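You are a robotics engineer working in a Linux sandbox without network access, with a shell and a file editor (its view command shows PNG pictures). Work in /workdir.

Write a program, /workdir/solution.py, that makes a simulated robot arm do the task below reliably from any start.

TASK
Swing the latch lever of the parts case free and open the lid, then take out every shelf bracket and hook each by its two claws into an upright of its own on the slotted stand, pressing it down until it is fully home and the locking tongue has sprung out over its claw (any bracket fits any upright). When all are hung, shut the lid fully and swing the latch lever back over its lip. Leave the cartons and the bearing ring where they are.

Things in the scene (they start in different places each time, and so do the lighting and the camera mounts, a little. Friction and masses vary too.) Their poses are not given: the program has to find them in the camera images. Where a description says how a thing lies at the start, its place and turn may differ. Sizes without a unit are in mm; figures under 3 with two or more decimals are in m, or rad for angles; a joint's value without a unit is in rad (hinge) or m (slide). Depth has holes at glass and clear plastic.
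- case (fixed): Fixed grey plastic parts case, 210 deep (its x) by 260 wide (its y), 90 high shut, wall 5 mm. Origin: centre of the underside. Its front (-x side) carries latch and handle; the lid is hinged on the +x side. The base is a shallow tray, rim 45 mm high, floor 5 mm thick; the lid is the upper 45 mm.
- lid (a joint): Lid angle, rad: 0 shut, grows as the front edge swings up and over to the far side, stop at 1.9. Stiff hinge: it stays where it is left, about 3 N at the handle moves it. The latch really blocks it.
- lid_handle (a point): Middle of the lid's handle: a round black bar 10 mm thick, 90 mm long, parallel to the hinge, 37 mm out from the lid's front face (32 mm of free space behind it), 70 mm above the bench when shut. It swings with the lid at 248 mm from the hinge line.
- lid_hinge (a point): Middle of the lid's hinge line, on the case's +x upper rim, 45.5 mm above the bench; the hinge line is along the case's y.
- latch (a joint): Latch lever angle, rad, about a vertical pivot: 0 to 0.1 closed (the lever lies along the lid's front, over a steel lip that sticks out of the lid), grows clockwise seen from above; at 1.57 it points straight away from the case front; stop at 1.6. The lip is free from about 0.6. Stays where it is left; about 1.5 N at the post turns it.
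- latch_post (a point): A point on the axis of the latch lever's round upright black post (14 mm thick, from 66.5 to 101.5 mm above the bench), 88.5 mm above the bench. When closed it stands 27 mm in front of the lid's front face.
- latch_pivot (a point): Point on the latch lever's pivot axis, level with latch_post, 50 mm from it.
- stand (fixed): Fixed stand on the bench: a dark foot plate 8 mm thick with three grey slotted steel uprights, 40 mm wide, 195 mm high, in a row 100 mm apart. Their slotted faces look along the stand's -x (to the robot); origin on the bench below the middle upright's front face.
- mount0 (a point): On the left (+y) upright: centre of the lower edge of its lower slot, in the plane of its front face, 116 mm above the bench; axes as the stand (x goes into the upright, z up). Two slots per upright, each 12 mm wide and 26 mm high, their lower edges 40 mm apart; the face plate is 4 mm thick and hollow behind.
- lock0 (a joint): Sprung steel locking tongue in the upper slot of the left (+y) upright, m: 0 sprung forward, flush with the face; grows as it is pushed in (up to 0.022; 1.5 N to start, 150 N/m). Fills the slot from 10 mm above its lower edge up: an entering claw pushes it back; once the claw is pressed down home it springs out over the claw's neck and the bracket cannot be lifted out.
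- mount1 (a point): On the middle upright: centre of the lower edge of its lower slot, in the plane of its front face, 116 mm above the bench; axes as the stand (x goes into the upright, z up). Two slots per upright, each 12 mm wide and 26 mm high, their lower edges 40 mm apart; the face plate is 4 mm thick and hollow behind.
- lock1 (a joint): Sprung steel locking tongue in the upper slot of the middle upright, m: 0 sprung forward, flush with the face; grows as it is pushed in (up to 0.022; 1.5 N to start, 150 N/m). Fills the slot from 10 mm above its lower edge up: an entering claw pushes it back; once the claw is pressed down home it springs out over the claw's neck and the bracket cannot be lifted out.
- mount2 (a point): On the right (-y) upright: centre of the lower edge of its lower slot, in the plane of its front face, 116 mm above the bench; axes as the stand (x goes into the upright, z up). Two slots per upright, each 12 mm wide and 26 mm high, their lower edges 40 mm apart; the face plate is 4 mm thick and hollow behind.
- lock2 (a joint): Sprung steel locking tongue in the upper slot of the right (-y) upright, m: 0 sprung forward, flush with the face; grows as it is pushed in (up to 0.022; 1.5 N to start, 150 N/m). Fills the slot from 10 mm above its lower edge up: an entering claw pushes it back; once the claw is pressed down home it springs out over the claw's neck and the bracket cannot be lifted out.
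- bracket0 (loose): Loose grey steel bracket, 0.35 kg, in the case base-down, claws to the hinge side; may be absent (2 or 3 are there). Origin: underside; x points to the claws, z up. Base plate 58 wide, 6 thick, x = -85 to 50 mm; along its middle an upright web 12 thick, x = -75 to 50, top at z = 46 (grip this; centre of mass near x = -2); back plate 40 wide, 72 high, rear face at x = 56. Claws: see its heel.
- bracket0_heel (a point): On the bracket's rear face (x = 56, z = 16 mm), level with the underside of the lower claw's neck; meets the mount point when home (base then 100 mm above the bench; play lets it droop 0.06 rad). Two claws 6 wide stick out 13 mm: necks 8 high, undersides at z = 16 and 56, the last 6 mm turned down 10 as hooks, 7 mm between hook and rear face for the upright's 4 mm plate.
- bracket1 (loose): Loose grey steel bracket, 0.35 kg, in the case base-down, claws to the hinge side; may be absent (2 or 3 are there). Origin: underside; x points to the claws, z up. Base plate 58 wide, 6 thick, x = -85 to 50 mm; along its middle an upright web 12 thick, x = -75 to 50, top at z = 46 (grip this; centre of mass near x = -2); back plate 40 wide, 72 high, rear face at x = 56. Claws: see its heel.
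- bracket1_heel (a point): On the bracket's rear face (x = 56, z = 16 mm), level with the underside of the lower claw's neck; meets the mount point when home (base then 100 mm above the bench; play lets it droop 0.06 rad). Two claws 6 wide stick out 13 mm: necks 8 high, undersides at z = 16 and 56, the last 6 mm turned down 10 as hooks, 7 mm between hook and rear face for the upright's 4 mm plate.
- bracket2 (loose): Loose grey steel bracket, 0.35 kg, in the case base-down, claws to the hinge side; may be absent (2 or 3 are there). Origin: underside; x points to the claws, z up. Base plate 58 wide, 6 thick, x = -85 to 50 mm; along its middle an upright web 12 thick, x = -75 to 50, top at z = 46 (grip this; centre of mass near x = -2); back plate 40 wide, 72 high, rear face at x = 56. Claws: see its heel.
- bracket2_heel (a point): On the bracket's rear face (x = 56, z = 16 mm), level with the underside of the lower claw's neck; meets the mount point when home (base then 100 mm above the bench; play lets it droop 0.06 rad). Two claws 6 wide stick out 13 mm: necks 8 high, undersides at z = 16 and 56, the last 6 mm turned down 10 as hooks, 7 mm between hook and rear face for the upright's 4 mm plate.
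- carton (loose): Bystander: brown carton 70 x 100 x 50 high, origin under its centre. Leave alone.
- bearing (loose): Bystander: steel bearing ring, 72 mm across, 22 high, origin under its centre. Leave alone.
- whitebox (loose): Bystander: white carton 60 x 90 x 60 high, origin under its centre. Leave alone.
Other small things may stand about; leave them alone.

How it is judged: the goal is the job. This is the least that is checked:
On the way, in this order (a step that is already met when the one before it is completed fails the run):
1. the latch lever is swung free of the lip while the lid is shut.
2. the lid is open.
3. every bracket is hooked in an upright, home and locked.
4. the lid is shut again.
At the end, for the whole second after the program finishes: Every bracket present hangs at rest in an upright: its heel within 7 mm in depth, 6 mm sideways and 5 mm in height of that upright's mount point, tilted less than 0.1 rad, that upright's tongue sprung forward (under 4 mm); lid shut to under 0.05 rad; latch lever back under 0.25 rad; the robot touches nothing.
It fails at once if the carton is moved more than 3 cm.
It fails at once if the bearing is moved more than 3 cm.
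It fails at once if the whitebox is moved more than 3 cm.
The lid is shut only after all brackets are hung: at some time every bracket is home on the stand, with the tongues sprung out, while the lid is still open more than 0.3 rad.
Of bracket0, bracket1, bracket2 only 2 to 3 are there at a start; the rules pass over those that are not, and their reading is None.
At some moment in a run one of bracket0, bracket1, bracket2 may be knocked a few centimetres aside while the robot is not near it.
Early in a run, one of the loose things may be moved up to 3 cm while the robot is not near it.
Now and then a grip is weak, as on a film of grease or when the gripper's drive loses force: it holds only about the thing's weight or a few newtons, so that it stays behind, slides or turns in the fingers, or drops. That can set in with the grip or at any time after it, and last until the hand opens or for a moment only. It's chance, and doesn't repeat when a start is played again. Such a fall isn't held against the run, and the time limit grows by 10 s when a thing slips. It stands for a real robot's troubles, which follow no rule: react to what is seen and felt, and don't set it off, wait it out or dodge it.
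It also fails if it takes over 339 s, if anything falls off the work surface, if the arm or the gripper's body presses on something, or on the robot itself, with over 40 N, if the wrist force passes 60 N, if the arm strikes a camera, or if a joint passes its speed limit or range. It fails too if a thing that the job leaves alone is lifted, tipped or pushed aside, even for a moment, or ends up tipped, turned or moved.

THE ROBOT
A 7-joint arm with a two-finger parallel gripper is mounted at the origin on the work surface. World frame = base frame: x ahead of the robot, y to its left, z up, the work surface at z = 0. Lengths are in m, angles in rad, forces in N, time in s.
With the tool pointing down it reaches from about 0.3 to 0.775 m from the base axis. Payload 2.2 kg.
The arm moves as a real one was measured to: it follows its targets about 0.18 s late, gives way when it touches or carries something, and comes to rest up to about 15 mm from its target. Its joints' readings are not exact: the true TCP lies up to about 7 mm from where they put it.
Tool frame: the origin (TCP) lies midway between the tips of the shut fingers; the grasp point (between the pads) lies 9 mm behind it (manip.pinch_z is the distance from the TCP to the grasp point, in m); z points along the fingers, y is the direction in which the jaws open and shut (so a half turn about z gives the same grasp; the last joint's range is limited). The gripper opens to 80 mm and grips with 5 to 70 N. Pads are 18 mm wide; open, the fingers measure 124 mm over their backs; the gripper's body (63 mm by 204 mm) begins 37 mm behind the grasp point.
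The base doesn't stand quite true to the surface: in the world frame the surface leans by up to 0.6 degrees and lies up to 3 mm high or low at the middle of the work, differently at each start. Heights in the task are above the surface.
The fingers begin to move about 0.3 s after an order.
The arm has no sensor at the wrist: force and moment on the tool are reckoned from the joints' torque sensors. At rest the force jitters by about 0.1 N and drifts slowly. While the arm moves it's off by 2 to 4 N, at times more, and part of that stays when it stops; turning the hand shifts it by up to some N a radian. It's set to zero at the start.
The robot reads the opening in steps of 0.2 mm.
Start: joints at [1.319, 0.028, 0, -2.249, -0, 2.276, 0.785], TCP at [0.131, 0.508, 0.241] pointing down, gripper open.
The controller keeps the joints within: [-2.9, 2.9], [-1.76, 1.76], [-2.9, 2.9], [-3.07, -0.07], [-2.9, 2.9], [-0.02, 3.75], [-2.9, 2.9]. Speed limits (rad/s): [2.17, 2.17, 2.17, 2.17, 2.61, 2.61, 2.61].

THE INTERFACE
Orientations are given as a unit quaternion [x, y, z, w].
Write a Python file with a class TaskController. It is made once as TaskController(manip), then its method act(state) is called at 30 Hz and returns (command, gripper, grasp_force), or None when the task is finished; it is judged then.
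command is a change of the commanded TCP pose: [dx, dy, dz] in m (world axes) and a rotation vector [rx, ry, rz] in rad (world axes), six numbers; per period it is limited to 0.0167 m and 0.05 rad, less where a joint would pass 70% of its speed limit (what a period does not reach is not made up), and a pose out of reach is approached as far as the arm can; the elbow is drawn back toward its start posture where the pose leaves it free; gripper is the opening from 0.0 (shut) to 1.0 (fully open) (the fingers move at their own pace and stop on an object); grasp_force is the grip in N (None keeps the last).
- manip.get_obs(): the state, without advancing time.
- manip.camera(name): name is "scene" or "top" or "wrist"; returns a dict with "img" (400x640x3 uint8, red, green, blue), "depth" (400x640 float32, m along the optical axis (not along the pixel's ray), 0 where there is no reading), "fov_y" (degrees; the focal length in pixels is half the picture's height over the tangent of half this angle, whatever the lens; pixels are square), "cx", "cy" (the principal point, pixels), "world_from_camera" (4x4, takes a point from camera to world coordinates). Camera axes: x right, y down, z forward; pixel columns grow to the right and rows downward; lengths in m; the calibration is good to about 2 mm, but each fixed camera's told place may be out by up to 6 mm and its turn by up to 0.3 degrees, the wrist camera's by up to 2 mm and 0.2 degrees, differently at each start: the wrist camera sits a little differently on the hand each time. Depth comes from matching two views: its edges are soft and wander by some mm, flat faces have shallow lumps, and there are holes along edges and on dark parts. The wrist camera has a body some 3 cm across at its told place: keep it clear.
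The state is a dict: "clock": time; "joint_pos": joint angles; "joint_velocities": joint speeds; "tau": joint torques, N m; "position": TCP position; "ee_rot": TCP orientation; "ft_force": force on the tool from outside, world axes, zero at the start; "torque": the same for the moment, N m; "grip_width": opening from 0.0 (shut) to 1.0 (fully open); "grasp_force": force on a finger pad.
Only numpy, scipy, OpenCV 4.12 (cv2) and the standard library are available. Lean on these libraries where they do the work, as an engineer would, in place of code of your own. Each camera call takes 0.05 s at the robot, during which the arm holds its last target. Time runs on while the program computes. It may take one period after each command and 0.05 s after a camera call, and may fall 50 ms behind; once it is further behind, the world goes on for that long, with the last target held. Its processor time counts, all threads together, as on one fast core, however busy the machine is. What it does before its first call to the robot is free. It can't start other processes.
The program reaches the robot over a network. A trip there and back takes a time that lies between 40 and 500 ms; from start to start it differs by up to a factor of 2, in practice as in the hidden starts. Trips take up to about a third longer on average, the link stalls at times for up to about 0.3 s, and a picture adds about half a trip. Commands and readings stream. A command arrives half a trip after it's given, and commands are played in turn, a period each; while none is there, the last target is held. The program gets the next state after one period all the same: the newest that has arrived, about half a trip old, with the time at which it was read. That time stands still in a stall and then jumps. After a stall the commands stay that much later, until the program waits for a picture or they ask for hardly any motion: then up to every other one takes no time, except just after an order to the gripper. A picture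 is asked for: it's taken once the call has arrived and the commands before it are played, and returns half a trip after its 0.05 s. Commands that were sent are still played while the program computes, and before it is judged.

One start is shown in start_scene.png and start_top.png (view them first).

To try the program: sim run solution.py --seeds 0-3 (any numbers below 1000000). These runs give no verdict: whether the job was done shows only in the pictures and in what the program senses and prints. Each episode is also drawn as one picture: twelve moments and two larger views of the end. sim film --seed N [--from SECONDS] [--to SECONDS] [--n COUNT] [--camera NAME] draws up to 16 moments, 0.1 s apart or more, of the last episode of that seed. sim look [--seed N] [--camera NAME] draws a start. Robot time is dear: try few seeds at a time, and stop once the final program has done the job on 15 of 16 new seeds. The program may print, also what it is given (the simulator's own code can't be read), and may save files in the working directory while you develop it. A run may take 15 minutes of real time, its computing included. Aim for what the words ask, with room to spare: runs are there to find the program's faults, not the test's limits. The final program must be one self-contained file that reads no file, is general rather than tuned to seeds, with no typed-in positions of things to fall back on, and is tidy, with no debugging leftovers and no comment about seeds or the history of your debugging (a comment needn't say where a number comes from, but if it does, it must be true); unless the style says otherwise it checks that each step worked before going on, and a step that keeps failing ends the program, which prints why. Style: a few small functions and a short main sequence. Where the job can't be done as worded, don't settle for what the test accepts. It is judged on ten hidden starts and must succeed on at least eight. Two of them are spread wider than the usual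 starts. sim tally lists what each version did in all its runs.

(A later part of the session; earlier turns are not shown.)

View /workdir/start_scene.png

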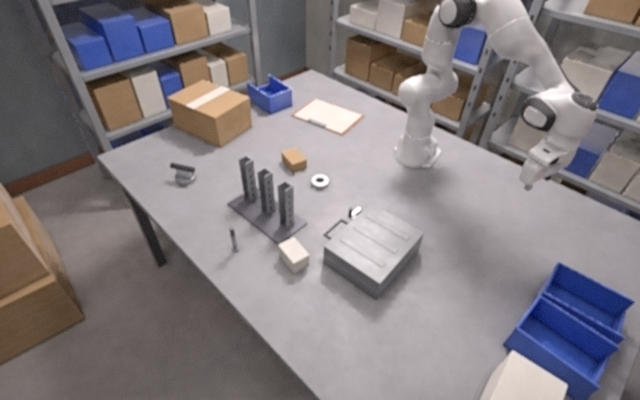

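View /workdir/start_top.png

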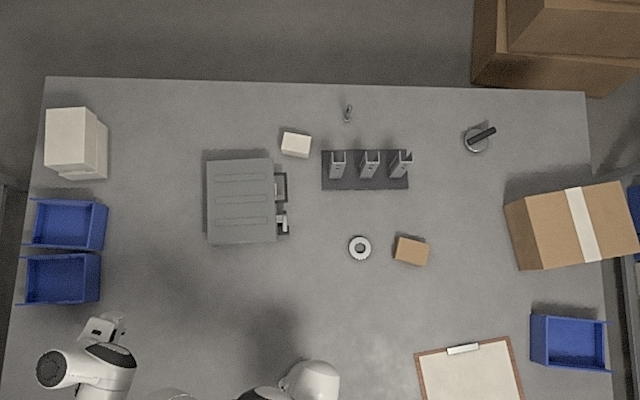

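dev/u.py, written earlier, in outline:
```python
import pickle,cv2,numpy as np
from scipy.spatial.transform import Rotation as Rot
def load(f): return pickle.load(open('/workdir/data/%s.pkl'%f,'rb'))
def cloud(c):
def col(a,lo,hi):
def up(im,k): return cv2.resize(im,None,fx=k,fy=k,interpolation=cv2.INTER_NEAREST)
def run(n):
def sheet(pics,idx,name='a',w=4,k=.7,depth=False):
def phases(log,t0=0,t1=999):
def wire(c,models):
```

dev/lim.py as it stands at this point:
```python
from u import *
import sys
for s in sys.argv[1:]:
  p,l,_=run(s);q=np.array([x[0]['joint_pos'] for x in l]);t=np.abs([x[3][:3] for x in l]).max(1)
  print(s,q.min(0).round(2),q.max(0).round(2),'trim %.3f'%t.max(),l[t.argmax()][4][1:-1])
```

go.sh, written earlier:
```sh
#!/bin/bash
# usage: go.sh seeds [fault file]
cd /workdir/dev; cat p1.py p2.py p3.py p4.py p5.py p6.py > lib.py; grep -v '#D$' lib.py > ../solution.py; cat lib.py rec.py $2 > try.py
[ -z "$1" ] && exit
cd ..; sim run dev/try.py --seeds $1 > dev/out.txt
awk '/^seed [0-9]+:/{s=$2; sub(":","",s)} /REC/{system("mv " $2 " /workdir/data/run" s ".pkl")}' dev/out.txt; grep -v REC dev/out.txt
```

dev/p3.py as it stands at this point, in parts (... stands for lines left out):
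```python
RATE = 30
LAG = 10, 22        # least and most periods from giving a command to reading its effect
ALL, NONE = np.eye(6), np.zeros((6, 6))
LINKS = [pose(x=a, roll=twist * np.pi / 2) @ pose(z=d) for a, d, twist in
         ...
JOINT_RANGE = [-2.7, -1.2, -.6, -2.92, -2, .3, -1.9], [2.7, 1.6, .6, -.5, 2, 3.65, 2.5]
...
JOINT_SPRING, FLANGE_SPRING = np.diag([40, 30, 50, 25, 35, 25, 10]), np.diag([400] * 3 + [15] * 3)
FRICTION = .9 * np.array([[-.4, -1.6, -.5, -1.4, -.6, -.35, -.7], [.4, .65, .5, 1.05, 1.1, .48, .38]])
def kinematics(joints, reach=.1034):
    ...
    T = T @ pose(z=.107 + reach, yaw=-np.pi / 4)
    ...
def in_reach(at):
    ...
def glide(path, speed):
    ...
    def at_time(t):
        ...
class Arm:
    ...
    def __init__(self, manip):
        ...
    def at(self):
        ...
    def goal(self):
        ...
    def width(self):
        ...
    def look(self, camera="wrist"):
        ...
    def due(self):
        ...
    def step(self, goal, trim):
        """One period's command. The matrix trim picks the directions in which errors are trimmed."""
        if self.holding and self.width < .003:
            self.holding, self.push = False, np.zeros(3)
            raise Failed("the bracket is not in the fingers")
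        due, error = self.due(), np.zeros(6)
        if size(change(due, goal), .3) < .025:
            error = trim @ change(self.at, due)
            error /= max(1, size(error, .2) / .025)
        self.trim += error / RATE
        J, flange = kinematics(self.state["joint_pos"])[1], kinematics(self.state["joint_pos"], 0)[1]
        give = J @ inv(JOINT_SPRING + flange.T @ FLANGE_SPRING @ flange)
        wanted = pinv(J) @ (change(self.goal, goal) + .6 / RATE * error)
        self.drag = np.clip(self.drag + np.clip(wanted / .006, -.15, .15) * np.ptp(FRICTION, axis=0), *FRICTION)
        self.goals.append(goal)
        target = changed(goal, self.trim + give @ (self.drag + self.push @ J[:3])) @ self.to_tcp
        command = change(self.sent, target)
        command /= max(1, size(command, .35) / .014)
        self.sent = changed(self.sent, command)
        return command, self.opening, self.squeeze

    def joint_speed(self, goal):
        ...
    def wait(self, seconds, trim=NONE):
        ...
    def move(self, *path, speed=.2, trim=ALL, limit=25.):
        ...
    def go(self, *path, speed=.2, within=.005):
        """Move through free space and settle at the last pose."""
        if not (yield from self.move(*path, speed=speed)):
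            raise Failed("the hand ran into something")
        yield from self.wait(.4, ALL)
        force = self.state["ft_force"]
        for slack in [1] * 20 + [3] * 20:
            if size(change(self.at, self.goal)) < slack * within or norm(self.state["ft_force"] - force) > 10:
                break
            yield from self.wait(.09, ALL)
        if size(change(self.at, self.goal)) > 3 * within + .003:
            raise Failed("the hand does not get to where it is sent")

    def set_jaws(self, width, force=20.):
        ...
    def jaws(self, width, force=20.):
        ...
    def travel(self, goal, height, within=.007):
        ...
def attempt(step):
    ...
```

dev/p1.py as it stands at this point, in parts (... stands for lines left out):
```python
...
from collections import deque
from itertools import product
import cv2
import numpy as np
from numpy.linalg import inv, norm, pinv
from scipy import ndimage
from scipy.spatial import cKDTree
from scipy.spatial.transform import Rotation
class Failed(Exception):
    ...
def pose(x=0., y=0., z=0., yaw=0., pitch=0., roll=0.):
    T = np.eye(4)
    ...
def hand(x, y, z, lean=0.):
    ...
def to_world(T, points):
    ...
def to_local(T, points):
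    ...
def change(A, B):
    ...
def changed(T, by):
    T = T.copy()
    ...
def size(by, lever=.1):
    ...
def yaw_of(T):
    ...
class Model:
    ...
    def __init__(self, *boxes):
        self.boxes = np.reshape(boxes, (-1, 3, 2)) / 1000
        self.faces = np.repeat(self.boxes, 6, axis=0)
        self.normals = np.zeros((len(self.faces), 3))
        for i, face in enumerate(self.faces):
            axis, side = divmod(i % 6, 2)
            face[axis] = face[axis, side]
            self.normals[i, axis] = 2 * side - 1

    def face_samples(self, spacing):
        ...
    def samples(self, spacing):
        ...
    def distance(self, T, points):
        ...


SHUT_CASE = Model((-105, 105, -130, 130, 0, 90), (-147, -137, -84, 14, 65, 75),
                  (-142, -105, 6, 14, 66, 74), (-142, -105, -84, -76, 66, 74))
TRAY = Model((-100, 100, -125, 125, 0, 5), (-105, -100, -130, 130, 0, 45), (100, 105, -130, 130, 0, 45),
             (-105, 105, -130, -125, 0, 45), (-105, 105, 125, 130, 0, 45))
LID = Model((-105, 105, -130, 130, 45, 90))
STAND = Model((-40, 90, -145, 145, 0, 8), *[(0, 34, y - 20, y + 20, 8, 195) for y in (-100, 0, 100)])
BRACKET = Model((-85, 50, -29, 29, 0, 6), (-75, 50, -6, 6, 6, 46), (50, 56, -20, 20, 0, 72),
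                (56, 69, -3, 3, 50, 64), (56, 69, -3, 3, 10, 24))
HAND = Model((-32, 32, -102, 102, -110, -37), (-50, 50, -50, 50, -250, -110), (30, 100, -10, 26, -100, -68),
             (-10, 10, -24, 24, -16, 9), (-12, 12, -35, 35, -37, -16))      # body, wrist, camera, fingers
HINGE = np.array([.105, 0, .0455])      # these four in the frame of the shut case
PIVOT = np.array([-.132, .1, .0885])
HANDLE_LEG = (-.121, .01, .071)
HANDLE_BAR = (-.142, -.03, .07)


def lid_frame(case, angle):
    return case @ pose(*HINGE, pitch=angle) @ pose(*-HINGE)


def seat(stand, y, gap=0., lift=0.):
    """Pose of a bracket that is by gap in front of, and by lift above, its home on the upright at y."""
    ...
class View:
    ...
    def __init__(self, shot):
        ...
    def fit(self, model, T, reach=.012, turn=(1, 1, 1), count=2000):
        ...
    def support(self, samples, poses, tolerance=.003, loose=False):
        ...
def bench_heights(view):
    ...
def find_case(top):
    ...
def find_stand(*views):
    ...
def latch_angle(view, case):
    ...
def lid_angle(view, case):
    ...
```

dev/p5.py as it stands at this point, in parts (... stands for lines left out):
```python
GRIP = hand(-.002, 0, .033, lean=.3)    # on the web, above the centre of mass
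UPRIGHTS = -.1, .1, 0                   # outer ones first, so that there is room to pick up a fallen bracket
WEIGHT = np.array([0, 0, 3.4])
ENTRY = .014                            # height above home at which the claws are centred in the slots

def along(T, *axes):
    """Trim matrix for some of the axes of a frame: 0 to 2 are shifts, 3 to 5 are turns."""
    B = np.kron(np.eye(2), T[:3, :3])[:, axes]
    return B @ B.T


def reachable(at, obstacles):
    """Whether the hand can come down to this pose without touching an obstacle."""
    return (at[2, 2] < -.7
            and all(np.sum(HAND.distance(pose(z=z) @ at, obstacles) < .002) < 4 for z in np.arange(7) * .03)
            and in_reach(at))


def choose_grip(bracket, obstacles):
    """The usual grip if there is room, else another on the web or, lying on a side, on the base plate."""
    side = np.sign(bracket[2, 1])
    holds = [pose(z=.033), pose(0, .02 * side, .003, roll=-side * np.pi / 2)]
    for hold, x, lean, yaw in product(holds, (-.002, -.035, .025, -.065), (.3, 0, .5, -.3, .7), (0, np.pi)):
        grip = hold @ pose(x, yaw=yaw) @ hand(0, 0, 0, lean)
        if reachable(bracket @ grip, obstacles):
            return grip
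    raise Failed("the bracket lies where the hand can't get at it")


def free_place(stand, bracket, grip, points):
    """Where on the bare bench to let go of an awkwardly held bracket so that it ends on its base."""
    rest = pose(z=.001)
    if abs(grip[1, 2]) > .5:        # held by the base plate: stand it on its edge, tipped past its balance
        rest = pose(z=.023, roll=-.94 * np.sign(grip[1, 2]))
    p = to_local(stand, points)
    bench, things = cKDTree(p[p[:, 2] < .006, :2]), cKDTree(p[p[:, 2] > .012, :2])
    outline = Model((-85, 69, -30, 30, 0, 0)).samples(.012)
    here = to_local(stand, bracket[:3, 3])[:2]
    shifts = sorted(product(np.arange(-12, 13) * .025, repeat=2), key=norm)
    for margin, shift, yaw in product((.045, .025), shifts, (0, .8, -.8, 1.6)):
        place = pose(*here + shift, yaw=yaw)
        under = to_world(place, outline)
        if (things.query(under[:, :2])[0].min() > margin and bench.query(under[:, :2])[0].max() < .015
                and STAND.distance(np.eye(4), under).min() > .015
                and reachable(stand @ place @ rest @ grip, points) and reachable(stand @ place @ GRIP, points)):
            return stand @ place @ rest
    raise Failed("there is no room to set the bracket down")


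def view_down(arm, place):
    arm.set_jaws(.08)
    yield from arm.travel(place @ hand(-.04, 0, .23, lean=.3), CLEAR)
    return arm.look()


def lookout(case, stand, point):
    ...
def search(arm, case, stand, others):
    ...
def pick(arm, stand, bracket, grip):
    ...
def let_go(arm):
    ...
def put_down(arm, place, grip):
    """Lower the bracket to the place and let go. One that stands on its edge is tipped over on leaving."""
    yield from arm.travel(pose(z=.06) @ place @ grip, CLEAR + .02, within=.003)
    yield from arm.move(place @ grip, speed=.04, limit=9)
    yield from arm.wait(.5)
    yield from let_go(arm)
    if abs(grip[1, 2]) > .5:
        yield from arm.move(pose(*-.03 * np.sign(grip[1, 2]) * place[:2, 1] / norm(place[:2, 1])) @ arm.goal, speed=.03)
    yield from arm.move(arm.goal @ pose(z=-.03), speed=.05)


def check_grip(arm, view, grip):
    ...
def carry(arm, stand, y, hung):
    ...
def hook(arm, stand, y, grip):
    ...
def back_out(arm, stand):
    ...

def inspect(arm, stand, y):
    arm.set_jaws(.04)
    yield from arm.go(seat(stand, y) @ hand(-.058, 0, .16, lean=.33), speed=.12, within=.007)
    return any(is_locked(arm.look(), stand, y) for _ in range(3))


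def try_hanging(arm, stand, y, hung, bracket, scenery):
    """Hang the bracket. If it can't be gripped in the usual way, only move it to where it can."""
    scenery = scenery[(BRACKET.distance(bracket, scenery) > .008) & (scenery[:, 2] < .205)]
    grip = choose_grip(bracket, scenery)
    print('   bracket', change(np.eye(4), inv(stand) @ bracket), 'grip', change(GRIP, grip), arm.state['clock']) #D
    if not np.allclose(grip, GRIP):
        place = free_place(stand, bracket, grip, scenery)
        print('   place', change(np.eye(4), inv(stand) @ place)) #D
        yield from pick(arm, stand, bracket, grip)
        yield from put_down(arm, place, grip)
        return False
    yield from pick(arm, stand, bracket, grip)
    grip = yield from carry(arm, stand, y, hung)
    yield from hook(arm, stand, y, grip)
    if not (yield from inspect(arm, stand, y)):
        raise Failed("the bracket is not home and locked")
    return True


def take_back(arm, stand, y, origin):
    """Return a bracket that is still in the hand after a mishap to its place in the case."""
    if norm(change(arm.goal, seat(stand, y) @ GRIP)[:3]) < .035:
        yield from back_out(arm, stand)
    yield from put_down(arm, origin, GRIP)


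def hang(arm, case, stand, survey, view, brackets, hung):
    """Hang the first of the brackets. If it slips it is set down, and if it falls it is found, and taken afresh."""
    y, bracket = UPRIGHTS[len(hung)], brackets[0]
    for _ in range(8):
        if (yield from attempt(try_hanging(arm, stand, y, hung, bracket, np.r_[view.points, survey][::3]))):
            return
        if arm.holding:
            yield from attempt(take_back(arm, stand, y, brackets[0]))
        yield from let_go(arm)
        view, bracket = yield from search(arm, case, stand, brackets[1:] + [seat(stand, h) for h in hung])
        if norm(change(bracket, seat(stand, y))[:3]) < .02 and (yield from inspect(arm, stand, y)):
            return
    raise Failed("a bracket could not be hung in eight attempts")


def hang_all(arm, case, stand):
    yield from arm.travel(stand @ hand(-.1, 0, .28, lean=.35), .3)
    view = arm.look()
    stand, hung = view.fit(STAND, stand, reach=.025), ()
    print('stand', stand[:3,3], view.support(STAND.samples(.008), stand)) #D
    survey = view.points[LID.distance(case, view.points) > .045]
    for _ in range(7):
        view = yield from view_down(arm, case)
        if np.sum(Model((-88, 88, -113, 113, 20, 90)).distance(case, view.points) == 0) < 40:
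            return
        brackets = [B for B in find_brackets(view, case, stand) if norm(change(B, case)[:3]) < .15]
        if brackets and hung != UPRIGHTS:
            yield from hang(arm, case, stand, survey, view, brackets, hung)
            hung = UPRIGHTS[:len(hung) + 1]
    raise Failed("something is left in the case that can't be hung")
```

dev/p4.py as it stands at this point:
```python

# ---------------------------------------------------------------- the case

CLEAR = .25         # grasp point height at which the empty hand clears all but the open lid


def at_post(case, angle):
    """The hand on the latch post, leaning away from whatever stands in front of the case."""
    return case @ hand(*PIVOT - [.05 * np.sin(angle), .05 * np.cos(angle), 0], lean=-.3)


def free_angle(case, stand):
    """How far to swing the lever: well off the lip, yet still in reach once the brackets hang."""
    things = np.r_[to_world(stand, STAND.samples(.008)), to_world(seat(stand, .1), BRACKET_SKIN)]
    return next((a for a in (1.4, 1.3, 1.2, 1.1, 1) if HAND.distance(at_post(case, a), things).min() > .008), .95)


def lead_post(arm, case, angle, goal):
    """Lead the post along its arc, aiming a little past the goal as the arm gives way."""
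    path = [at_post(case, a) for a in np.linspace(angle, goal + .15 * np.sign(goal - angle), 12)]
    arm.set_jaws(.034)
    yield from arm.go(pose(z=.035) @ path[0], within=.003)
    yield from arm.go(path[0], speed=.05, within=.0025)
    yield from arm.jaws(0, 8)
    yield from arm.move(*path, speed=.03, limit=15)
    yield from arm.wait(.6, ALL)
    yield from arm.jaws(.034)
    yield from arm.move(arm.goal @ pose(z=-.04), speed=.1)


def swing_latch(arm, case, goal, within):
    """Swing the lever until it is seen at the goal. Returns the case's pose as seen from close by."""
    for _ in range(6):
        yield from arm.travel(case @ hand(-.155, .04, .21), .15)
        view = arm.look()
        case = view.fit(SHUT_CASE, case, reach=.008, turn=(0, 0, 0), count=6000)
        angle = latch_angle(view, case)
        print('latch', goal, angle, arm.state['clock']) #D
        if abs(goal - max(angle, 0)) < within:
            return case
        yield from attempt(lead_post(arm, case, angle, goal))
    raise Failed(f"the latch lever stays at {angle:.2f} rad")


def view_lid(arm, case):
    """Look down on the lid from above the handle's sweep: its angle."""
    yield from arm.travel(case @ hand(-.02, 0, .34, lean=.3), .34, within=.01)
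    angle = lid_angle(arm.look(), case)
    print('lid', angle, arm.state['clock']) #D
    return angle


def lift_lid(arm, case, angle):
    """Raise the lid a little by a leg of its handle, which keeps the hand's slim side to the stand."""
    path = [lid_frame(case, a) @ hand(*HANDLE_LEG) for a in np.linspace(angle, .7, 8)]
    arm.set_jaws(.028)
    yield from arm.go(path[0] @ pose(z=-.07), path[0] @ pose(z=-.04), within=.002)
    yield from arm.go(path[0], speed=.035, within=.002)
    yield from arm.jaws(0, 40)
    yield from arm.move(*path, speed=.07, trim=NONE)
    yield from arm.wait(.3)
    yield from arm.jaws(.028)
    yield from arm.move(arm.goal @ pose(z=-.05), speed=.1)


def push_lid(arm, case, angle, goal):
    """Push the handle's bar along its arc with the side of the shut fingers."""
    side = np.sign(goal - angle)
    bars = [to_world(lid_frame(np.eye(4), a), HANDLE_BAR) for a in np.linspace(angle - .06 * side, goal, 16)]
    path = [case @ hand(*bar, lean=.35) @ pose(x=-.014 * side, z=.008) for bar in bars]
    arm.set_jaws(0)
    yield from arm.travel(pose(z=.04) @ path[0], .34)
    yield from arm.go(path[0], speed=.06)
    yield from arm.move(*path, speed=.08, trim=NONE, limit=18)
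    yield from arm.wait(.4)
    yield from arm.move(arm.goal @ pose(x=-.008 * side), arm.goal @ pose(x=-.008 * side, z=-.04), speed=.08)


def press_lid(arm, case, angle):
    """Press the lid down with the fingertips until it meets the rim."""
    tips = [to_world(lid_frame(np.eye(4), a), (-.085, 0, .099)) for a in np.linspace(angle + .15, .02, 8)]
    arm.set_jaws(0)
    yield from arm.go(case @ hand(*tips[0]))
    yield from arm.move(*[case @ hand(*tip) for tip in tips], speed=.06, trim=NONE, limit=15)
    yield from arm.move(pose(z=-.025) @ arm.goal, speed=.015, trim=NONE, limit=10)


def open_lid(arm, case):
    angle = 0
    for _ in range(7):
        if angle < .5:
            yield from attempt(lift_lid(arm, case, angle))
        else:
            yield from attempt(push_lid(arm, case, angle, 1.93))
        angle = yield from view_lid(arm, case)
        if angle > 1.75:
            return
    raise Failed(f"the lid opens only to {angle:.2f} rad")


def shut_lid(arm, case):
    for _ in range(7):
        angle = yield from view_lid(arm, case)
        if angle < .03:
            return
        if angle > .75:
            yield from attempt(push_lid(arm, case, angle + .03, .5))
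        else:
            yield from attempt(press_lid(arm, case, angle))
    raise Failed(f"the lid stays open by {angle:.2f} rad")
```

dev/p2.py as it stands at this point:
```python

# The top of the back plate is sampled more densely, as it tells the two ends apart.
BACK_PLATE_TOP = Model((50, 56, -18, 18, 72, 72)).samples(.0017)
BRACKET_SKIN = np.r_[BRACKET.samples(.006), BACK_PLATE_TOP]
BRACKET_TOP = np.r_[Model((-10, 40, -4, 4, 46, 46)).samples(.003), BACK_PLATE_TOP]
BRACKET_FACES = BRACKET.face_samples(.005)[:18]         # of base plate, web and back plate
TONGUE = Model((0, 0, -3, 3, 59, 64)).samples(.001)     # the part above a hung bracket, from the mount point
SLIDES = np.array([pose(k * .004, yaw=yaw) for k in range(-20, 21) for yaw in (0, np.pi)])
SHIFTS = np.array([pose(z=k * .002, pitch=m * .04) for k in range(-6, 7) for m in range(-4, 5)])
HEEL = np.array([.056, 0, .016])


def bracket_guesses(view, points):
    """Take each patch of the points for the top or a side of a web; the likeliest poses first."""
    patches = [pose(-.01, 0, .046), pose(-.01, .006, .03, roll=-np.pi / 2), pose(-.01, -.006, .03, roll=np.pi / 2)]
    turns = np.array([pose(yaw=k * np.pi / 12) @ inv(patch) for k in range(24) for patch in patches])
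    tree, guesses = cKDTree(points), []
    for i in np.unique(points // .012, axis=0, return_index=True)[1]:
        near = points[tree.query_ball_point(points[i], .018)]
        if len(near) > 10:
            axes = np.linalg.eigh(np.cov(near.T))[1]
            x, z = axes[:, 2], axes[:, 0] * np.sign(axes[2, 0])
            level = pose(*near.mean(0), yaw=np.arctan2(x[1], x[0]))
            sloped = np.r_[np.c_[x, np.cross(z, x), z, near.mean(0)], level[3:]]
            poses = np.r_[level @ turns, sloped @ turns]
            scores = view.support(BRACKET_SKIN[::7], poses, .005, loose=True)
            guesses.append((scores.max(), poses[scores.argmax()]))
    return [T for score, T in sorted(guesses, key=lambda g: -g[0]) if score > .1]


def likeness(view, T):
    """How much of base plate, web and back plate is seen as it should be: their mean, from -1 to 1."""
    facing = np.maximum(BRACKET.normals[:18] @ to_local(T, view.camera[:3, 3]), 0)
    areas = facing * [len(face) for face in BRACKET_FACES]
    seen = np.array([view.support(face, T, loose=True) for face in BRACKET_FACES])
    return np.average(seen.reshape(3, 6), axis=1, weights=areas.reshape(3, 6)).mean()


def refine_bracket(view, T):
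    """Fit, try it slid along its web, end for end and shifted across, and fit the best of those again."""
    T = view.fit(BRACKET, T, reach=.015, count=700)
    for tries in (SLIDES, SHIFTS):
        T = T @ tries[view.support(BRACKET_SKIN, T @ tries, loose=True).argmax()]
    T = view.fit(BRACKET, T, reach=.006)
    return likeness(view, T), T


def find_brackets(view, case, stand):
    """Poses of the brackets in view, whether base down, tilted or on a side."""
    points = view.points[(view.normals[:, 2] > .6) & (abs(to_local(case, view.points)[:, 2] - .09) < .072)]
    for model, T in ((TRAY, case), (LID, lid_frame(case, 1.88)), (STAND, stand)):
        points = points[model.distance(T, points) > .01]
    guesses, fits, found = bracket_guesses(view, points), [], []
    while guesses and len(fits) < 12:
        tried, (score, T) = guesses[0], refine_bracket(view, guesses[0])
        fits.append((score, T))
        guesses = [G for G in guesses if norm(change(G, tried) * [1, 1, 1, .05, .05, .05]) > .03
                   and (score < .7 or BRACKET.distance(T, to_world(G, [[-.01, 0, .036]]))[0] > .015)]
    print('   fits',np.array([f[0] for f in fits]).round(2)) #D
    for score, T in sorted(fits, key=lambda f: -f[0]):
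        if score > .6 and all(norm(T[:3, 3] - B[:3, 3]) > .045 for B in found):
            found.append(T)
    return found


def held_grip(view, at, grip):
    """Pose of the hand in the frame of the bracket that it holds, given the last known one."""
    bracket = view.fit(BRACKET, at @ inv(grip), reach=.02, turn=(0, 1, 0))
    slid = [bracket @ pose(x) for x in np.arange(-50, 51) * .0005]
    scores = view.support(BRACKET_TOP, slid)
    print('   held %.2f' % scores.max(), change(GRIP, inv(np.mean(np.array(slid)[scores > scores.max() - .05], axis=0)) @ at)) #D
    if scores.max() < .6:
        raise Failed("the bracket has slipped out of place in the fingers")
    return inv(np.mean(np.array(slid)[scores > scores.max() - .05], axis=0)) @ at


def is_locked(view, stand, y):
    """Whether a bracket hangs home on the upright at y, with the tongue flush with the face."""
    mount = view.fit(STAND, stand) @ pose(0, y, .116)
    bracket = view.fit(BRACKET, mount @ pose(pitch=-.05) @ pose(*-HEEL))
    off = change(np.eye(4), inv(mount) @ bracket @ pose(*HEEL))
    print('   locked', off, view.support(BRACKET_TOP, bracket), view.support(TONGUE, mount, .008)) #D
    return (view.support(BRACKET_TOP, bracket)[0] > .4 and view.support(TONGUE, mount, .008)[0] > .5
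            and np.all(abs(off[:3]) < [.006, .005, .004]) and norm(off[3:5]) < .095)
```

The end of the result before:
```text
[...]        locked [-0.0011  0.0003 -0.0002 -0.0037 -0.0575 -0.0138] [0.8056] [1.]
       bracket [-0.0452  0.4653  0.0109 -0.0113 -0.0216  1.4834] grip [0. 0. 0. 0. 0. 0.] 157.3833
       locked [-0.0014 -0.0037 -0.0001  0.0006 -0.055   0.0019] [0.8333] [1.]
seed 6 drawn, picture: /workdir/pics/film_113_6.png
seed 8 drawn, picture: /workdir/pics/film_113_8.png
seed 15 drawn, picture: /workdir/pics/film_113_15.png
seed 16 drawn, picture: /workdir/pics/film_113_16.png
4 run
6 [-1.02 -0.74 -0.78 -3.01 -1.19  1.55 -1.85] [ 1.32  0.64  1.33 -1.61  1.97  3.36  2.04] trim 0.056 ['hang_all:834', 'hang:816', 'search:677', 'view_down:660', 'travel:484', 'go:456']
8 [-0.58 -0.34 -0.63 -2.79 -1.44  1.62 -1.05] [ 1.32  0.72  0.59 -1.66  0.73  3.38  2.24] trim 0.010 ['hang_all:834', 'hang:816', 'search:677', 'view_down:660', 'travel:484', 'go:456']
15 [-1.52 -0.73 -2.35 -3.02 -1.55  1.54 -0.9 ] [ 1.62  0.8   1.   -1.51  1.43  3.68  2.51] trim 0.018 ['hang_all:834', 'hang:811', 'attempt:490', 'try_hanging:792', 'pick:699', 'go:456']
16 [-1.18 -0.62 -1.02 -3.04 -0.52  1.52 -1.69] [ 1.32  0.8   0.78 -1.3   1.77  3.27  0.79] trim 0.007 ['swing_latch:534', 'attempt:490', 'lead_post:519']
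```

```bash
cd /workdir/dev; cp ../data/run6.pkl ../data/runG6.pkl; cp ../data/run15.pkl ../data/runG15.pkl; python3 -c "
from u import *
for s,a,b,k in ((6,152,175,20),):
  for x in [x for x in run(s)[1] if a<x[0]['clock']<b][::k]: print('%.1f'%x[0]['clock'],x[0]['joint_pos'].round(2),x[1][:3,3].round(3),(x[2]-x[1])[:3,3].round(3),x[3][:3].round(3),x[0]['ft_force'].round(0),round(x[0]['grip_width']*80),x[4][-4:-1])
"; cd ..; sim film --seed 6 --from 156 --to 174 --n 12
```

```text
152.0 [-0.54  0.29  0.45 -2.67  0.79  3.28  0.01] [ 0.431 -0.093  0.058] [ 0.005 -0.003  0.019] [-0.001  0.    -0.018] [ 1. -6.  3.] 27 ['try_hanging:789', 'pick:699', 'go:456']
152.7 [-0.58  0.36  0.47 -2.68  0.61  3.35  0.17] [ 0.431 -0.093  0.057] [0.005 0.001 0.   ] [-0.005  0.002 -0.018] [ 3. -6.  1.] 27 ['try_hanging:789', 'pick:699', 'go:463']
153.3 [-0.58  0.36  0.43 -2.71  0.46  3.36  0.3 ] [ 0.431 -0.093  0.057] [-0.003  0.    -0.004] [-0.004  0.    -0.017] [ 3. -5.  3.] 27 ['try_hanging:789', 'pick:699', 'go:463']
154.0 [-0.54  0.33  0.37 -2.72  0.35  3.36  0.38] [ 0.431 -0.093  0.057] [-0.001 -0.003  0.003] [-0.003  0.002 -0.016] [ 2. -7.  2.] 27 ['try_hanging:789', 'pick:699', 'go:463']
154.7 [-0.52  0.33  0.34 -2.72  0.27  3.35  0.47] [ 0.431 -0.093  0.057] [0.001 0.001 0.002] [-0.003  0.002 -0.018] [ 2. -6.  3.] 27 ['try_hanging:789', 'pick:700', 'jaws:473']
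155.3 [-0.51  0.33  0.31 -2.72  0.2   3.35  0.53] [ 0.431 -0.093  0.057] [0.002 0.001 0.002] [-0.003  0.002 -0.018] [ 1. -7.  7.] 6 ['try_hanging:789', 'pick:700', 'jaws:476']
156.0 [-0.5   0.33  0.29 -2.72  0.14  3.35  0.58] [ 0.431 -0.093  0.075] [ 0.003  0.    -0.015] [-0.004  0.002 -0.018] [ 2. -6. -1.] 6 ['try_hanging:789', 'pick:704', 'go:456']
156.7 [-0.57  0.22  0.35 -2.76  0.07  3.26  0.65] [ 0.431 -0.093  0.089] [-0.     0.003 -0.002] [-0.004  0.    -0.018] [ 1. -7. -1.] 6 ['try_hanging:789', 'pick:704', 'go:458']
157.3 [-0.57  0.2   0.34 -2.77  0.04  3.25  0.65] [ 0.431 -0.093  0.121] [-0.003 -0.002 -0.03 ] [-0.003 -0.    -0.019] [ 0. -7. -4.] 6 ['put_down:714', 'travel:484', 'go:456']
158.0 [-0.95  0.03  0.79 -2.77  0.38  3.1   0.45] [ 0.431 -0.093  0.164] [ 0.001  0.002 -0.026] [-0.004 -0.001 -0.019] [ 1. -5. -3.] 6 ['put_down:714', 'travel:484', 'go:456']
158.7 [-0.77 -0.14  0.62 -2.75  0.46  2.91  0.37] [ 0.433 -0.09   0.27 ] [-0.002 -0.007 -0.09 ] [-0.004 -0.001 -0.019] [ 2. -4. -3.] 6 ['put_down:714', 'travel:484', 'go:456']
159.3 [-0.68 -0.38  0.58 -2.68  0.29  2.65  0.58] [0.484 0.005 0.27 ] [-0.037 -0.072 -0.001] [-0.004 -0.001 -0.019] [ 2. -5. -3.] 6 ['put_down:714', 'travel:484', 'go:456']
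160.0 [-0.89 -0.29  1.07 -2.49 -0.34  2.52  1.27] [0.533 0.098 0.27 ] [-0.038 -0.054 -0.004] [-0.004 -0.001 -0.019] [ 2. -6. -1.] 6 ['put_down:714', 'travel:484', 'go:456']
160.7 [-0.8   0.17  1.19 -2.19 -0.93  2.06  1.72] [0.553 0.135 0.245] [-0.017 -0.03   0.025] [-0.004 -0.001 -0.019] [ 2. -6. -2.] 6 ['put_down:714', 'travel:484', 'go:456']
161.3 [-0.34  0.39  0.81 -2.11 -1.11  1.97  1.91] [0.553 0.135 0.124] [-0.008 -0.006  0.067] [-0.004 -0.001 -0.019] [ 3. -5. -2.] 6 ['put_down:714', 'travel:484', 'go:456']
162.0 [-0.08  0.51  0.51 -2.1  -1.19  2.1   2.04] [0.553 0.135 0.104] [-0.01  -0.005 -0.002] [ 0.001  0.001 -0.019] [ 1. -4. -2.] 6 ['put_down:714', 'travel:484', 'go:458']
162.7 [ 0.1   0.51  0.32 -2.06 -1.14  2.13  2.03] [0.553 0.135 0.104] [ 0.001 -0.001 -0.005] [ 0.001  0.004 -0.016] [ 2. -7. -2.] 6 ['put_down:714', 'travel:484', 'go:463']
163.3 [ 0.22  0.49  0.19 -2.05 -1.05  2.19  1.96] [0.553 0.135 0.104] [0.005 0.002 0.001] [-0.     0.003 -0.014] [ 3. -6. -2.] 6 ['put_down:714', 'travel:484', 'go:463']
164.0 [ 0.32  0.46  0.08 -2.09 -1.03  2.24  1.96] [0.553 0.135 0.104] [ 0.001 -0.001  0.003] [-0.002  0.002 -0.016] [ 2. -4. -2.] 6 ['put_down:714', 'travel:484', 'go:463']
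164.7 [ 0.41  0.47 -0.01 -2.09 -0.99  2.26  1.96] [0.553 0.135 0.084] [-0.002  0.     0.019] [-0.001  0.003 -0.017] [ 3. -5. -1.] 6 ['attempt:490', 'try_hanging:790', 'put_down:715']
165.3 [ 0.48  0.53 -0.09 -2.07 -0.99  2.32  1.96] [0.553 0.135 0.052] [-0.001 -0.002  0.022] [ 0.     0.003 -0.017] [ 4. -6. -0.] 6 ['attempt:490', 'try_hanging:790', 'put_down:715']
166.0 [ 0.54  0.59 -0.15 -2.05 -0.97  2.36  1.97] [0.553 0.135 0.044] [0.003 0.006 0.013] [ 0.     0.004 -0.017] [-0. -6.  6.] 6 ['attempt:490', 'try_hanging:790', 'put_down:716']
166.7 [ 0.58  0.59 -0.2  -2.05 -0.94  2.38  1.97] [0.553 0.135 0.044] [0.003 0.008 0.011] [ 0.     0.004 -0.017] [-0. -4.  8.] 6 ['put_down:717', 'let_go:709', 'jaws:473']
167.3 [ 0.62  0.6  -0.23 -2.05 -0.91  2.39  1.97] [0.553 0.135 0.044] [0.003 0.008 0.011] [ 0.     0.004 -0.017] [-2. -4.  7.] 34 ['put_down:717', 'let_go:709', 'jaws:476']
168.0 [ 0.65  0.61 -0.26 -2.04 -0.89  2.4   1.97] [0.554 0.149 0.044] [ 0.001 -0.006  0.011] [-0.001 -0.001 -0.023] [ 2. -3.  8.] 34 ['attempt:490', 'try_hanging:790', 'put_down:719']
168.7 [ 0.67  0.63 -0.27 -2.02 -0.82  2.37  1.9 ] [0.555 0.165 0.044] [-0.001 -0.016  0.007] [-0.002 -0.002 -0.029] [ 1. -9. 11.] 34 ['attempt:490', 'try_hanging:790', 'put_down:720']
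169.3 [ 0.71  0.64 -0.31 -2.02 -0.81  2.36  1.9 ] [0.548 0.182 0.066] [ 0.006 -0.032 -0.013] [-0.002  0.002 -0.033] [  5. -15.   5.] 34 ['attempt:490', 'try_hanging:790', 'put_down:720']
170.0 [ 0.74  0.64 -0.32 -2.02 -0.79  2.35  1.9 ] [0.548 0.183 0.067] [ 0.004 -0.032 -0.012] [-0.002  0.002 -0.033] [  7. -19.   1.] 34 ['hang:815', 'let_go:709', 'jaws:476']
170.7 [ 0.75  0.64 -0.33 -2.02 -0.78  2.35  1.9 ] [0.548 0.183 0.07 ] [ 0.003 -0.031 -0.014] [-0.003  0.016 -0.028] [  7. -21.  -1.] 34 ['view_down:660', 'travel:484', 'go:456']
171.3 [ 0.76  0.6  -0.36 -2.04 -0.78  2.3   1.86] [0.548 0.183 0.08 ] [ 0.001 -0.047 -0.008] [-0.004  0.032 -0.026] [  2. -33.   5.] 80 ['view_down:660', 'travel:484', 'go:456']
172.0 [ 0.76  0.6  -0.36 -2.04 -0.77  2.3   1.86] [0.548 0.183 0.096] [ 0.001 -0.046 -0.023] [-0.005  0.049 -0.025] [  7. -39.  -6.] 80 ['view_down:660', 'travel:484', 'go:456']
picture: /workdir/pics/part_1_6.png
```

View /workdir/pics/part_1_6.png

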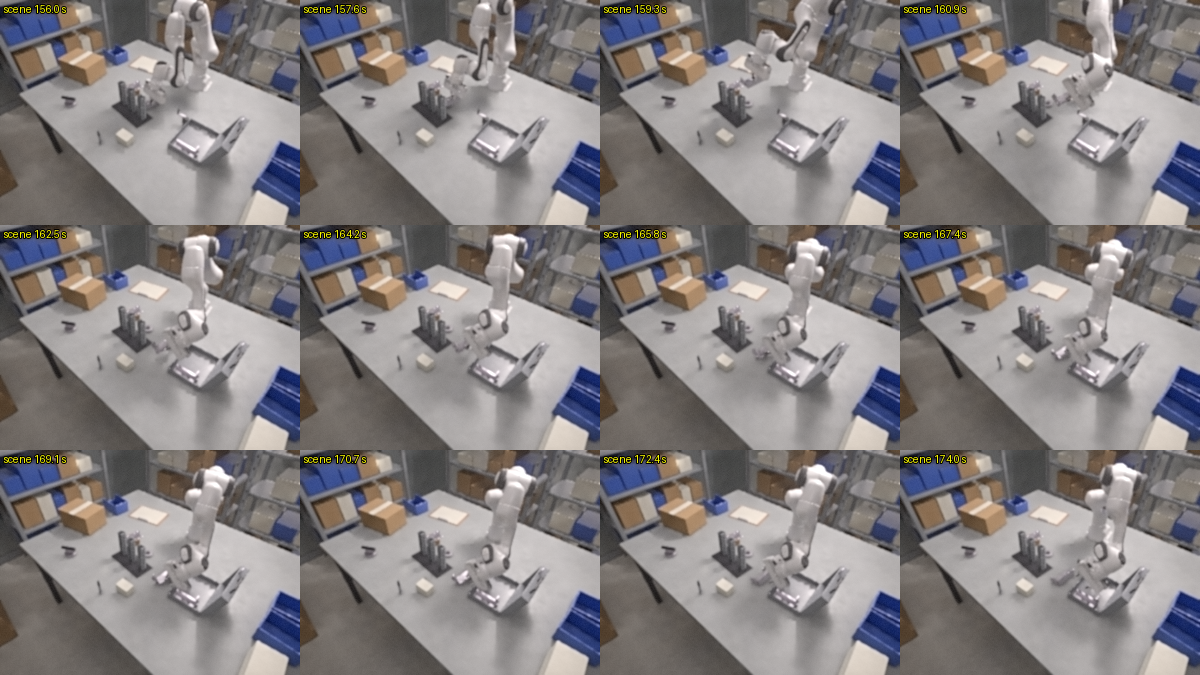

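```bash
cd /workdir/dev; python3 - <<'E'
def cut(s,a,b,new): i=s.index(a);j=s.index(b,i) if b else len(s);return s[:i]+new+s[j:]
s=open('p3.py').read()
s=s.replace('''        self.trim += error / RATE
''','''        force = self.state["ft_force"]
        if force @ error[:3] < -14 * norm(error[:3]):       # never wind up against an obstacle
            error = np.zeros(6)
        if norm(force) > 28:                                # and give way to a hard push
            error = np.r_[force * .001, 0, 0, 0]
        self.trim += error / RATE
''')
open('p3.py','w').write(s)
s=open('p1.py').read()
s=s.replace("STAND = Model","LATCH = Model((-190, -105, 55, 112, 30, 102))       # the room that the open lever may take\nSTAND = Model")
open('p1.py','w').write(s)
s=open('p5.py').read()
s=cut(s,'def reachable','def choose_grip','''def obstacles_around(bracket, view, case, stand, hung):
    """Points on everything but this bracket: those in view below the fingers, and those known to be there."""
    known = [(TRAY, case), (LATCH, case), (LID, lid_frame(case, OPEN)), (STAND, stand)]
    known += [(BRACKET, seat(stand, y)) for y in hung]
    points = np.concatenate([view.points[view.points[:, 2] < .205]] + [to_world(T, m.skin) for m, T in known])
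    points = points[np.unique(points // .006, axis=0, return_index=True)[1]]
    return points[BRACKET.distance(bracket, points) > .008]


def reachable(at, obstacles, margin=.002):
    """Whether the hand can come down to this pose without touching an obstacle."""
    near = obstacles[norm(obstacles[:, :2] - at[:2, 3], axis=1) < .22]
    return (at[2, 2] < -.7
            and all(np.sum(HAND.distance(pose(z=z) @ at, near) < margin) < 3 for z in np.arange(7) * .03)
            and in_reach(at))


''')
s=cut(s,'def free_place','def view_down','''def plate_side(grip):
    """Which edge of the base plate a grip holds: 1 or -1 along the bracket's y, or 0 if it holds the web."""
    return -round(grip[1, 2])


def free_place(case, stand, bracket, grip, obstacles):
    """Bare bench to set a bracket on. Held by its base plate, it is stood on an edge, tipped past its balance."""
    side = plate_side(grip)
    rest = pose(z=.001 + .022 * abs(side), roll=.96 * side)
    p = to_local(stand, obstacles)
    bench, things = cKDTree(p[abs(p[:, 2]) < .009, :2]), cKDTree(p[p[:, 2] > .014, :2])
    outline = Model((-85, 69, -30, 30, 0, 0)).samples(.02)
    shifts = sorted(product(np.arange(-12, 13) * .03, repeat=2), key=norm)
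    for margin, shift, yaw in product((.05, .028), shifts, (0, .8, -.8, 1.6)):
        local = pose(*to_local(stand, bracket[:3, 3])[:2] + shift, yaw=yaw)
        under, place = to_world(local, outline), stand @ local
        hands = place @ GRIP, place @ rest @ grip, place @ pose(y=.05 * side) @ rest @ grip
        if (norm(to_world(hands[0], [0, 0, -.2])[:2]) > .34 and to_local(case, place[:3, 3])[0] < -.05
                and things.query(under[:, :2])[0].min() > margin and bench.query(under[:, :2])[0].max() < .02
                and STAND.distance(np.eye(4), under).min() > .015
                and all(reachable(at, obstacles[p[:, 2] > .014], .012) for at in hands)):
            return place @ rest
    raise Failed("there is no room to set the bracket down")


''')
s=cut(s,'''    if abs(grip[1, 2]) > .5:
        yield from arm.move''','    yield from arm.move(arm.goal @ pose(z=-.03)','''    aside = .03 * plate_side(grip) * place[:2, 1] / norm(place[:2, 1])
    yield from arm.move(pose(*aside) @ arm.goal, speed=.03, trim=NONE)
''')
s=cut(s,'def try_hanging','def take_back','''def shift(arm, case, stand, hung, bracket, grip, origin):
    """Move a bracket to where it can be gripped in the usual way: its place in the case, or else the bench."""
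    place = origin
    if plate_side(grip) or norm(change(bracket, origin)[:3]) < .02 or not in_reach(origin @ grip):
        view = yield from view_down(arm, stand @ pose(-.06, .05, .2))
        place = free_place(case, stand, bracket, grip, obstacles_around(bracket, view, case, stand, hung))
    print('   place', change(np.eye(4), inv(stand) @ place), place is origin) #D
    yield from pick(arm, stand, bracket, grip)
    yield from put_down(arm, place, grip)


def try_hanging(arm, case, stand, hung, view, bracket, origin):
    """Hang the bracket on the next upright, or only shift it if it lies awkwardly. True if it hangs."""
    y = UPRIGHTS[len(hung)]
    grip = choose_grip(bracket, obstacles_around(bracket, view, case, stand, hung))
    print('   bracket', change(np.eye(4), inv(stand) @ bracket), 'grip', change(GRIP, grip), arm.state['clock']) #D
    if not np.allclose(grip, GRIP):
        yield from shift(arm, case, stand, hung, bracket, grip, origin)
        return False
    yield from pick(arm, stand, bracket, grip)
    grip = yield from carry(arm, stand, y, hung)
    yield from hook(arm, stand, y, grip)
    if not (yield from inspect(arm, stand, y)):
        raise Failed("the bracket is not home and locked")
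    return True


''')
s=s.replace("stand, survey, view","stand, view").replace("try_hanging(arm, stand, y, hung, bracket, np.r_[view.points, survey][::3])","try_hanging(arm, case, stand, hung, view, bracket, brackets[0])").replace("    survey = view.points[LID.distance(case, view.points) > .045]\n",'''    if view.support(STAND.skin, stand)[0] < .12:
        raise Failed("the stand is not where the fixed cameras saw it")
''').replace("STAND.samples(.008)","STAND.skin")
open('p5.py','w').write(s)
s=open('p1.py').read()
s=s.replace("            self.normals[i, axis] = 2 * side - 1\n","            self.normals[i, axis] = 2 * side - 1\n        self.skin = self.samples(.006)\n").replace("HANDLE_BAR = (-.142, -.03, .07)\n","HANDLE_BAR = (-.142, -.03, .07)\nOPEN = 1.9                              # the lid's stop\n")
open('p1.py','w').write(s)
E
sed -i 's/BRACKET.samples(.006)/BRACKET.skin/; s/1\.88/OPEN/' p2.py; sed -i 's/STAND.samples(.008)/STAND.skin/; s/angle, 1.93/angle, OPEN + .03/' p4.py
./go.sh 6,15,17,18 fault3.py | grep -vE "held 0.[789]|latch|lid |pushed|pick .0.[5-9]|stand s|fits"; python3 lim.py 6 15 17 18
```

```text
seed 6: ran (227.93 s, 4.0 s of it while the program computed)
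  peaks (forces smoothed over 0.04 s; joint_speed as a share of its limit): {'wrist_N': 16.79, 'joint_speed': 0.52}
  printed:
    stand [ 0.5358 -0.1723  0.0073] [0.245]
       bracket [-0.1469  0.4728  0.0096 -0.003  -0.0129  1.7991] grip [0. 0. 0. 0. 0. 0.] 49.875
    INJECT ('carry', 3.7407430228146707) 62.2833
    Trouble: the bracket is not in the fingers
       bracket [-0.0847  0.2181  0.0035  0.0061 -0.0005 -0.5251] grip [0.  0.  0.  0.  0.3 0. ] 69.25
       place [-0.1469  0.4728  0.0096 -0.003  -0.0129  1.7991] True
       bracket [-0.1442  0.4777  0.0097 -0.0084 -0.0146  1.7964] grip [0. 0. 0. 0. 0. 0.] 90.4
       locked [-0.0008 -0.0001 -0.0001  0.0029 -0.0571 -0.0009] [0.7417] [1.]
       bracket [-0.0772  0.4662  0.01   -0.0025 -0.0078  1.7882] grip [0. 0. 0. 0. 0. 0.] 119.1417
    INJECT ('hook', 1.8355510310607412) 133.3917
    Trouble: the bracket is not in the fingers
       bracket [-0.111   0.1047  0.0013  0.0012 -0.0033 -0.0488] grip [0. 0. 0. 0. 0. 0.] 137.9167
       locked [-0.0009  0.0004 -0.0001  0.0004 -0.058  -0.0113] [0.8806] [1.]
       bracket [ 0.0018  0.4789  0.0106  0.0048 -0.0019  1.7166] grip [0. 0. 0. 0. 0. 0.] 162.3667
       locked [-0.0008  0.0004 -0.     -0.0104 -0.0541  0.0369] [0.7278] [1.]
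seed 15: ran (211.77 s, 4.05 s of it while the program computed)
  peaks (forces smoothed over 0.04 s; joint_speed as a share of its limit): {'wrist_N': 14.63, 'joint_speed': 0.7}
  printed:
    stand [ 0.5341 -0.2161  0.0005] [0.2574]
       bracket [-0.0973  0.4607  0.0087 -0.0119 -0.0127  1.6049] grip [0. 0. 0. 0. 0. 0.] 52.0833
    INJECT ('carry', 3.422295421596055) 63.175
    Trouble: the bracket is not in the fingers
       bracket [-0.1219  0.1563  0.0024  0.0032 -0.0027 -0.3198] grip [-0.063  0.     0.     0.     0.     0.   ] 70.1417
       place [-0.0973  0.4607  0.0087 -0.0119 -0.0127  1.6049] True
       bracket [-0.0954  0.4529  0.0087 -0.0132 -0.0142  1.6031] grip [0. 0. 0. 0. 0. 0.] 96.0917
       locked [-0.0012  0.0004 -0.0002  0.0224 -0.0572 -0.0073] [0.8361] [1.]
       bracket [ 0.0815  0.45    0.0104 -0.0052 -0.0045  1.5734] grip [0. 0. 0. 0. 0. 0.] 124.6833
    INJECT ('hook', 2.9289011713677544) 140.4583
       held 0.17 [ 0.007  -0.0028  0.0034 -0.     -0.0035 -0.    ]
    Trouble: the bracket has slipped out of place in the fingers
    Trouble: the bracket is not in the fingers
       bracket [-0.0809  0.0945  0.0165 -0.064   0.1201 -0.5414] grip [0. 0. 0. 0. 0. 0.] 145.3417
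       locked [-0.0012 -0.0009 -0.0001  0.004  -0.0562  0.0164] [0.9222] [0.9878]
seed 17: ran (169.09 s, 3.83 s of it while the program computed)
  peaks (forces smoothed over 0.04 s; joint_speed as a share of its limit): {'wrist_N': 11.99, 'joint_speed': 0.46}
  printed:
    stand [ 0.5684 -0.3144  0.0037] [0.2422]
       bracket [-0.0636  0.6545  0.0167 -0.0033 -0.0208  1.7298] grip [0. 0. 0. 0. 0. 0.] 46.55
    INJECT ('carry', 2.8381295966699422) 57.775
    Trouble: the bracket is not in the fingers
       bracket [-0.1057  0.3103  0.0063  0.0023 -0.0134  0.5756] grip [0. 0. 0. 0. 0. 0.] 64.5083
       locked [-0.0009 -0.     -0.0002  0.0198 -0.0582 -0.0033] [0.8611] [0.9878]
       bracket [-0.1615  0.6501  0.0151 -0.0069 -0.0245  1.5899] grip [0. 0. 0. 0. 0. 0.] 91.3917
    INJECT ('carry', 4.913744660403251) 103.8167
    Trouble: the bracket is not in the fingers
       bracket [-0.108   0.1194  0.0018 -0.0055 -0.0032 -0.1369] grip [0. 0. 0. 0. 0. 0.] 107.7833
       locked [-0.0011  0.0038 -0.0003  0.003  -0.057   0.0371] [0.7361] [1.]
seed 18: ran (237.94 s, 4.62 s of it while the program computed)
  peaks (forces smoothed over 0.04 s; joint_speed as a share of its limit): {'wrist_N': 15.27, 'joint_speed': 0.41}
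  printed:
    stand [ 0.5811 -0.2909  0.0054] [0.2527]
       bracket [ 0.0176  0.6023  0.015   0.002  -0.0103  1.5824] grip [0. 0. 0. 0. 0. 0.] 51.1167
    INJECT ('carry', 3.468050214741277) 63.325
    Trouble: the bracket is not in the fingers
       bracket [-0.1081  0.103   0.0019 -0.0032 -0.0045  0.2085] grip [0. 0. 0. 0. 0. 0.] 70.8417
       locked [-0.0009 -0.0029  0.0002 -0.0034 -0.058  -0.0416] [0.7167] [1.]
       bracket [-0.1404  0.5978  0.0129 -0.0107 -0.0237  1.5729] grip [0. 0. 0. 0. 0. 0.] 101.1167
    INJECT ('hook', 4.085360166104001) 118.7167
    Trouble: the bracket is not in the fingers
       bracket [-0.0807  0.1117  0.0071 -0.0066 -0.0692  0.1632] grip [0. 0. 0. 0. 0. 0.] 123.5
       locked [-0.0014  0.0003  0.0002  0.0056 -0.0569 -0.0068] [0.8306] [1.]
       bracket [-0.0795  0.5742  0.0137 -0.007  -0.0188  1.5572] grip [0. 0. 0. 0. 0. 0.] 151.7333
    Trouble: the bracket has slipped in the fingers
       bracket [-0.0767  0.568   0.0297 -0.2361  0.2099  1.5301] grip [0. 0. 0. 0. 0. 0.] 170.45
       locked [-0.0014 -0.0035  0.0001  0.0199 -0.0564 -0.0085] [0.7306] [1.]
seed 6 drawn, picture: /workdir/pics/film_117_6.png
seed 15 drawn, picture: /workdir/pics/film_117_15.png
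seed 17 drawn, picture: /workdir/pics/film_117_17.png
seed 18 drawn, picture: /workdir/pics/film_117_18.png
4 run
6 [-0.64 -0.42 -0.5  -2.83 -0.57  1.56 -0.93] [ 1.32  0.71  0.31 -1.5   0.58  3.41  1.59] trim 0.008 ['swing_latch:542', 'attempt:498', 'lead_post:527']
15 [-2.37 -0.61 -0.52 -3.02 -0.86  1.54 -1.12] [ 1.32  0.8   2.28 -1.36  0.79  3.59  1.84] trim 0.020 ['hang_all:866', 'hang:842', 'attempt:498', 'try_hanging:821', 'shift:811', 'pick:727', 'go:466']
17 [-0.94 -0.38 -0.46 -2.81 -0.52  1.49 -1.07] [ 1.32  0.62  0.47 -1.42  1.32  3.3   0.79] trim 0.004 ['shut_lid:610', 'attempt:498', 'press_lid:584', 'go:471']
18 [-1.13 -0.25 -0.46 -2.68 -0.52  1.51 -0.85] [ 1.32  0.77  0.79 -1.34  0.91  3.28  0.79] trim 0.007 ['swing_latch:542', 'attempt:498', 'lead_post:527']
```

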